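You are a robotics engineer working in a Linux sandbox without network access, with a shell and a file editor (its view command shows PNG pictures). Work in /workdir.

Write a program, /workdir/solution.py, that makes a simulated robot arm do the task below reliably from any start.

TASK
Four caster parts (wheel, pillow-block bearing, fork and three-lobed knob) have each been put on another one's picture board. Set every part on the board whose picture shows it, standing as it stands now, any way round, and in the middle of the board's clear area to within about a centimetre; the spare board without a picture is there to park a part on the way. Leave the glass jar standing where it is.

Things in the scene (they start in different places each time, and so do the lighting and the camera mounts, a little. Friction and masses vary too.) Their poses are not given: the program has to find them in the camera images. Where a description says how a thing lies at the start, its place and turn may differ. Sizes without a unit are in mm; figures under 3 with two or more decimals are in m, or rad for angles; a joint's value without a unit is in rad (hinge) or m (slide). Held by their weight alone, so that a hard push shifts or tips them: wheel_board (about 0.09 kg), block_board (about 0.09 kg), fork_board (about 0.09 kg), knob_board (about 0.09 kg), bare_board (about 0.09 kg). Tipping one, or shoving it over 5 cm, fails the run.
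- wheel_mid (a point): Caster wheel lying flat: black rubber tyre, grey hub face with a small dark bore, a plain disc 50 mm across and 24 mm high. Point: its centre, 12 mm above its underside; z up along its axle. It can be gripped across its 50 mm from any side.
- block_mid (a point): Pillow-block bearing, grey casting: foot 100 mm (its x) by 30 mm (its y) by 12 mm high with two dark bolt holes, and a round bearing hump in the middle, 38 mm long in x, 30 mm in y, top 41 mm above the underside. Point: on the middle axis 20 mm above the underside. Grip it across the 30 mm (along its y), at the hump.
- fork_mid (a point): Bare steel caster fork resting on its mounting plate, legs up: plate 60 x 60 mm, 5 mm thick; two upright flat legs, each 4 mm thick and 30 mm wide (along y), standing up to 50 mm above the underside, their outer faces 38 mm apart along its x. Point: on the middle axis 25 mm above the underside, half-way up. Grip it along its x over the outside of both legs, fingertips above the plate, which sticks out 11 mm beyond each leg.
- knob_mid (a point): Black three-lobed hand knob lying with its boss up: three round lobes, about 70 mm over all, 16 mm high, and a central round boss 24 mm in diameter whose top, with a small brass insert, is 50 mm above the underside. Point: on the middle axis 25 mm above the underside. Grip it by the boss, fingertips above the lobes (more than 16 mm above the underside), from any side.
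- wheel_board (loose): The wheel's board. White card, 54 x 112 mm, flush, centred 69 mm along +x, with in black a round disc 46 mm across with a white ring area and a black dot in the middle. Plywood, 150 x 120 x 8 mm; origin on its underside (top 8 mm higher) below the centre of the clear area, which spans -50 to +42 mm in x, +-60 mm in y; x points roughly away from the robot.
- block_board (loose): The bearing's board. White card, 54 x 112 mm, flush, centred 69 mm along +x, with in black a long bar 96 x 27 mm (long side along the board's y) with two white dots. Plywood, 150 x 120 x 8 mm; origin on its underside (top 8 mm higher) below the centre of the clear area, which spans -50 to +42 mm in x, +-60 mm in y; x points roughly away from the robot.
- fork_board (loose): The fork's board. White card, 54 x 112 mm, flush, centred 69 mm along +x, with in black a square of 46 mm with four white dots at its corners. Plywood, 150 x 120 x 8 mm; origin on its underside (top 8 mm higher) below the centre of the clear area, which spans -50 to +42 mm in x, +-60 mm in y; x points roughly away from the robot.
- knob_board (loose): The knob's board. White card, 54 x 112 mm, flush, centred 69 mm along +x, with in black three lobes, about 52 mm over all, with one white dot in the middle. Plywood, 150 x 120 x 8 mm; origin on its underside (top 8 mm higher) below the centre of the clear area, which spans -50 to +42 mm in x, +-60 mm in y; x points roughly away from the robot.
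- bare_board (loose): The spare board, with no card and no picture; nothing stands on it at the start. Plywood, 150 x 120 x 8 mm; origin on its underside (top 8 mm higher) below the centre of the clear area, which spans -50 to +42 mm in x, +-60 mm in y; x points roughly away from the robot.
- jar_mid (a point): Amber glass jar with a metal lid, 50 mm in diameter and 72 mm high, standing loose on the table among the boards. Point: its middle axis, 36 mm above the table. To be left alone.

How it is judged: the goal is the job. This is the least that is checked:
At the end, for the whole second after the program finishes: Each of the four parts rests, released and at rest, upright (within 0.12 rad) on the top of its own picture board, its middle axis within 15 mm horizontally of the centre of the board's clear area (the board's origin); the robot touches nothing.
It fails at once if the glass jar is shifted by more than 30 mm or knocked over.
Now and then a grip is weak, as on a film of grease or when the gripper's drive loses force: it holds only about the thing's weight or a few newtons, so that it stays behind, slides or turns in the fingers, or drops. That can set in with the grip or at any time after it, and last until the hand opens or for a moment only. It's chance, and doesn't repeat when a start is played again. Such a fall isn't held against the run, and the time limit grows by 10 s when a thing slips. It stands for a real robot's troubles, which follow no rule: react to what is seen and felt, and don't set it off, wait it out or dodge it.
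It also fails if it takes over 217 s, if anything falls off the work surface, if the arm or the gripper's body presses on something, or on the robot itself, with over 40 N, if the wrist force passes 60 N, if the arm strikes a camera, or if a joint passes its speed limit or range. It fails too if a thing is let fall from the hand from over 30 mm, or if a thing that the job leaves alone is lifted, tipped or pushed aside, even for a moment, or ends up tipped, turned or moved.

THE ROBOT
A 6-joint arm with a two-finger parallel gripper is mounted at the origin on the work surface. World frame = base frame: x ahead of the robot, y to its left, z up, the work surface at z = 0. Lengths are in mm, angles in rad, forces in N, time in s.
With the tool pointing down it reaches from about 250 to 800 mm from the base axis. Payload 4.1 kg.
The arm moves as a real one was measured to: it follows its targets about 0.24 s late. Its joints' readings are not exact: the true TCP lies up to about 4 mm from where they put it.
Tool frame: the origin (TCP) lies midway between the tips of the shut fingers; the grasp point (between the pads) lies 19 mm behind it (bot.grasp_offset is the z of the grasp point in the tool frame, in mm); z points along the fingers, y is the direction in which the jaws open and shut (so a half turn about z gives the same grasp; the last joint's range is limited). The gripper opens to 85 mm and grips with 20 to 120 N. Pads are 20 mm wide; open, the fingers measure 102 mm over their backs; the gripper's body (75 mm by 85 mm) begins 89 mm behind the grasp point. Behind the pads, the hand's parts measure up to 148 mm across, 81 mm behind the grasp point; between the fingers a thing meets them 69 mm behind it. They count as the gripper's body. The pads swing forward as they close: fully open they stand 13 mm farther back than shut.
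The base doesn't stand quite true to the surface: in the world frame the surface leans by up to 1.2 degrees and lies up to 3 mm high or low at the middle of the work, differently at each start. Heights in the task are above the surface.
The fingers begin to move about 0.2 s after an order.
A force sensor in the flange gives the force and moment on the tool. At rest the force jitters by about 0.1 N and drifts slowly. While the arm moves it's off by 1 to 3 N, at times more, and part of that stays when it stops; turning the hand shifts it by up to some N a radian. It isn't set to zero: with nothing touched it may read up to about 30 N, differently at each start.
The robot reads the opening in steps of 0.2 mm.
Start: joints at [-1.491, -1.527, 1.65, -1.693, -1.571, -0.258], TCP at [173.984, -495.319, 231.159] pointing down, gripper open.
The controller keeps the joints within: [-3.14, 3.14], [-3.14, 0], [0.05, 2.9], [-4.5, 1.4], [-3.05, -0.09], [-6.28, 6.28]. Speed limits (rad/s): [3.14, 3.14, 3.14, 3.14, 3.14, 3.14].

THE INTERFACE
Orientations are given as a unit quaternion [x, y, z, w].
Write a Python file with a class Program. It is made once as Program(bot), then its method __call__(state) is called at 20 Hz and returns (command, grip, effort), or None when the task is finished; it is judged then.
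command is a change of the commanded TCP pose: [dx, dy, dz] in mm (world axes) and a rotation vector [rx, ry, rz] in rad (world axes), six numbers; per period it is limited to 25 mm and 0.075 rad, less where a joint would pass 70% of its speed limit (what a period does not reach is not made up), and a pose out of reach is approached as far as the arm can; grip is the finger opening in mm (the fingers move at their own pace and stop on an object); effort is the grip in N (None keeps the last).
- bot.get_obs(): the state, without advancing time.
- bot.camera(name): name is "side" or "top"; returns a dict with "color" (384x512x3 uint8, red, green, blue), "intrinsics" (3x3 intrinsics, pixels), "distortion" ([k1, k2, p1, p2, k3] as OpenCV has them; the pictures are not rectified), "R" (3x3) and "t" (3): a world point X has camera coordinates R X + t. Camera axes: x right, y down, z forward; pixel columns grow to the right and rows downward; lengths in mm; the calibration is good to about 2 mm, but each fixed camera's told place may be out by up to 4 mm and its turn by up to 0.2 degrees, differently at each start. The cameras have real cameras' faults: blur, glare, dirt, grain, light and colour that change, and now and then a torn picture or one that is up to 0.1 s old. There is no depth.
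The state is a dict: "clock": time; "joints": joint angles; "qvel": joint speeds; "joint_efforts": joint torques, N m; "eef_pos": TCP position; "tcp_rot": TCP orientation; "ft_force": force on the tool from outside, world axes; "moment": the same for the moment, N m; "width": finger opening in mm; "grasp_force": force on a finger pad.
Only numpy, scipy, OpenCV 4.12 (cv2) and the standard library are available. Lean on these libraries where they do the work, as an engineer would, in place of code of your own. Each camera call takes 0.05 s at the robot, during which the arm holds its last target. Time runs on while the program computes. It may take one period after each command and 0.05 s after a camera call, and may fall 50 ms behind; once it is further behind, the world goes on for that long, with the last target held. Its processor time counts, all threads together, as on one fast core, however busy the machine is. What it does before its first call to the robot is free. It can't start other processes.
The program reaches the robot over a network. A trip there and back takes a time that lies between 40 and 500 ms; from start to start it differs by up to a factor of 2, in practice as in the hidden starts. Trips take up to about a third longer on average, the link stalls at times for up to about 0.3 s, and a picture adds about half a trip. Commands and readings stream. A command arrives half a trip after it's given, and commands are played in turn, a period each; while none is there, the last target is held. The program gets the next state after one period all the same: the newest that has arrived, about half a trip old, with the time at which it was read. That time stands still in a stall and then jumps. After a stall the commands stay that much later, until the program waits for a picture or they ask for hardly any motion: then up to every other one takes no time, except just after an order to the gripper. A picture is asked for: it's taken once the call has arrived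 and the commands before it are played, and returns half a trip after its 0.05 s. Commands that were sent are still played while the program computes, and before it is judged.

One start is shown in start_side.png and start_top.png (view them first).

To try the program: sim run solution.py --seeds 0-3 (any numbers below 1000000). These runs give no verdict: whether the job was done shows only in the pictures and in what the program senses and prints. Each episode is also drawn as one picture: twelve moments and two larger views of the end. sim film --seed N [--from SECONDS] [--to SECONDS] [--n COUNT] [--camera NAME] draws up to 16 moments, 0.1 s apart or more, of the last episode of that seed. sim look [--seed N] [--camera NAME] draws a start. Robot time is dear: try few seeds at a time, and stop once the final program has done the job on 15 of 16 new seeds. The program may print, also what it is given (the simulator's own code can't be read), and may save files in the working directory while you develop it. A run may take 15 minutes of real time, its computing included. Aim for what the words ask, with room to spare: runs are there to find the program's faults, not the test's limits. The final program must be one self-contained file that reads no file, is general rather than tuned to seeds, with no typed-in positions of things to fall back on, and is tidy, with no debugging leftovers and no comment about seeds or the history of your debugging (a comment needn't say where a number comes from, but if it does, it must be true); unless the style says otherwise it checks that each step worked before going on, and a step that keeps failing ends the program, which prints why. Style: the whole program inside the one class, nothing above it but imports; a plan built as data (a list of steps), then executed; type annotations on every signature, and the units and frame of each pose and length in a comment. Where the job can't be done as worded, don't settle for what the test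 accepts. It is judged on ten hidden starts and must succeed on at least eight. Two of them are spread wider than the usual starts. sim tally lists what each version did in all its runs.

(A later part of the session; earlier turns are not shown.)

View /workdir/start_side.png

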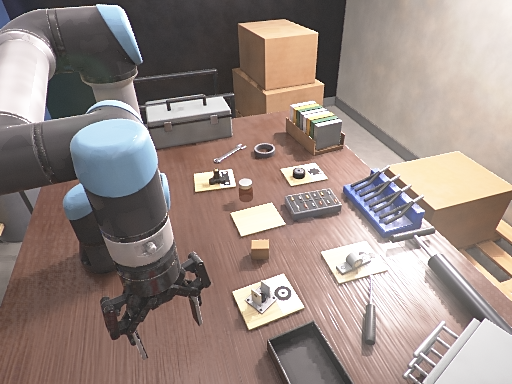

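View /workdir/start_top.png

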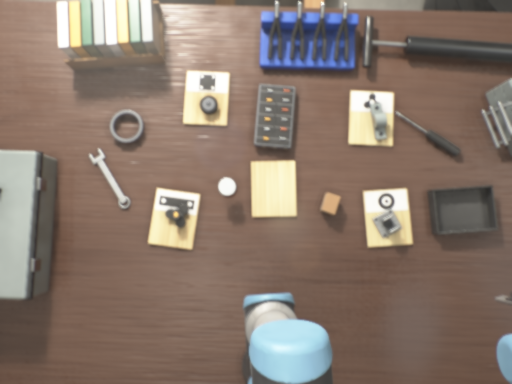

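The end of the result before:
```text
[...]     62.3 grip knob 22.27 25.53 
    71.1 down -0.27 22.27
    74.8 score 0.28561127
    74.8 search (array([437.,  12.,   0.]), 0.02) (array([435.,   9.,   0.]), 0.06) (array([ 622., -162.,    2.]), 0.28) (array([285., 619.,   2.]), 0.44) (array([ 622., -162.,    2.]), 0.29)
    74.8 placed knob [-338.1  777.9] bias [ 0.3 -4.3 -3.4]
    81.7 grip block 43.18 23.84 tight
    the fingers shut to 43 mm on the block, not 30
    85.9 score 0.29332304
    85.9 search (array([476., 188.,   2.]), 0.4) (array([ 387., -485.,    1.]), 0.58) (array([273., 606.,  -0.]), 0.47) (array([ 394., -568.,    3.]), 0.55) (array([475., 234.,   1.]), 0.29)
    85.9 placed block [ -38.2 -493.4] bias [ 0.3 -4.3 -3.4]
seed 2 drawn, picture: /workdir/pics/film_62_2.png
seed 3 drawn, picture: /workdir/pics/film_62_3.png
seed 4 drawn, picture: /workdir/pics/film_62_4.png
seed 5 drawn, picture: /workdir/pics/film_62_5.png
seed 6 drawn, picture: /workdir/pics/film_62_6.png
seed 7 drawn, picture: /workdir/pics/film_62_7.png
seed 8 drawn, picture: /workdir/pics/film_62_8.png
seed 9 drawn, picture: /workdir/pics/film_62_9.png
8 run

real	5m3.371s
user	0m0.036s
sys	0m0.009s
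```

```bash
cd /workdir; ls runs; sim film --seed 7 --from 70 --to 90 --n 2 --camera top; sim film --seed 8 --from 34.6 --to 36.1 --n 16; sim film --seed 4 --from 41 --to 49 --n 8
```

View /workdir/pics/film_62_7.png

```text
s0.pkl
s1.pkl
picture: /workdir/pics/part_0_7.png
picture: /workdir/pics/part_1_8.png
picture: /workdir/pics/part_2_4.png
```

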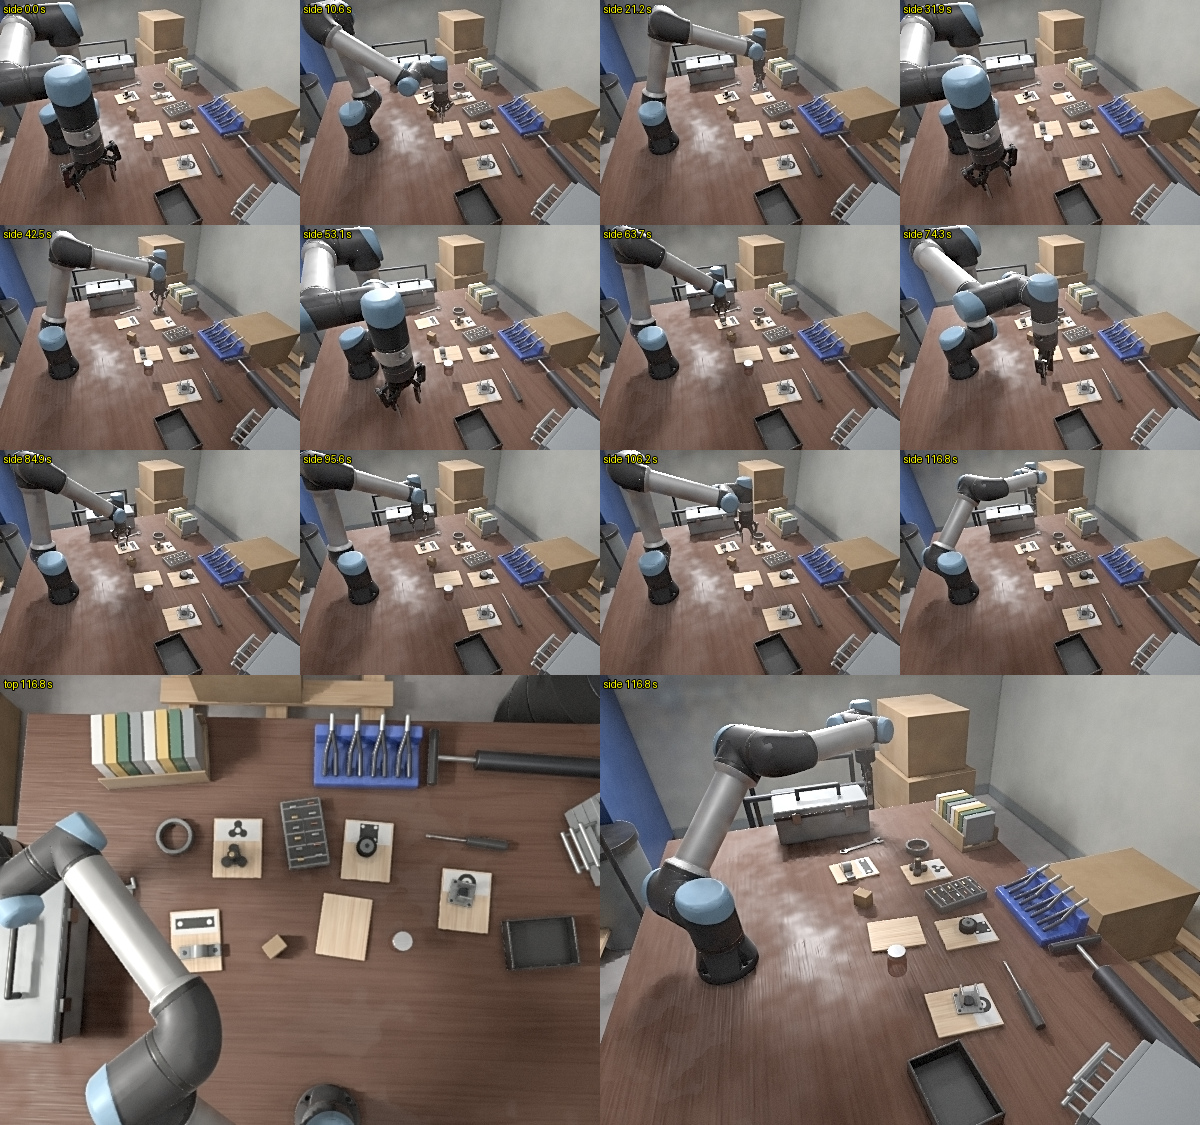

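View /workdir/pics/part_1_8.png

View /workdir/pics/part_0_7.png

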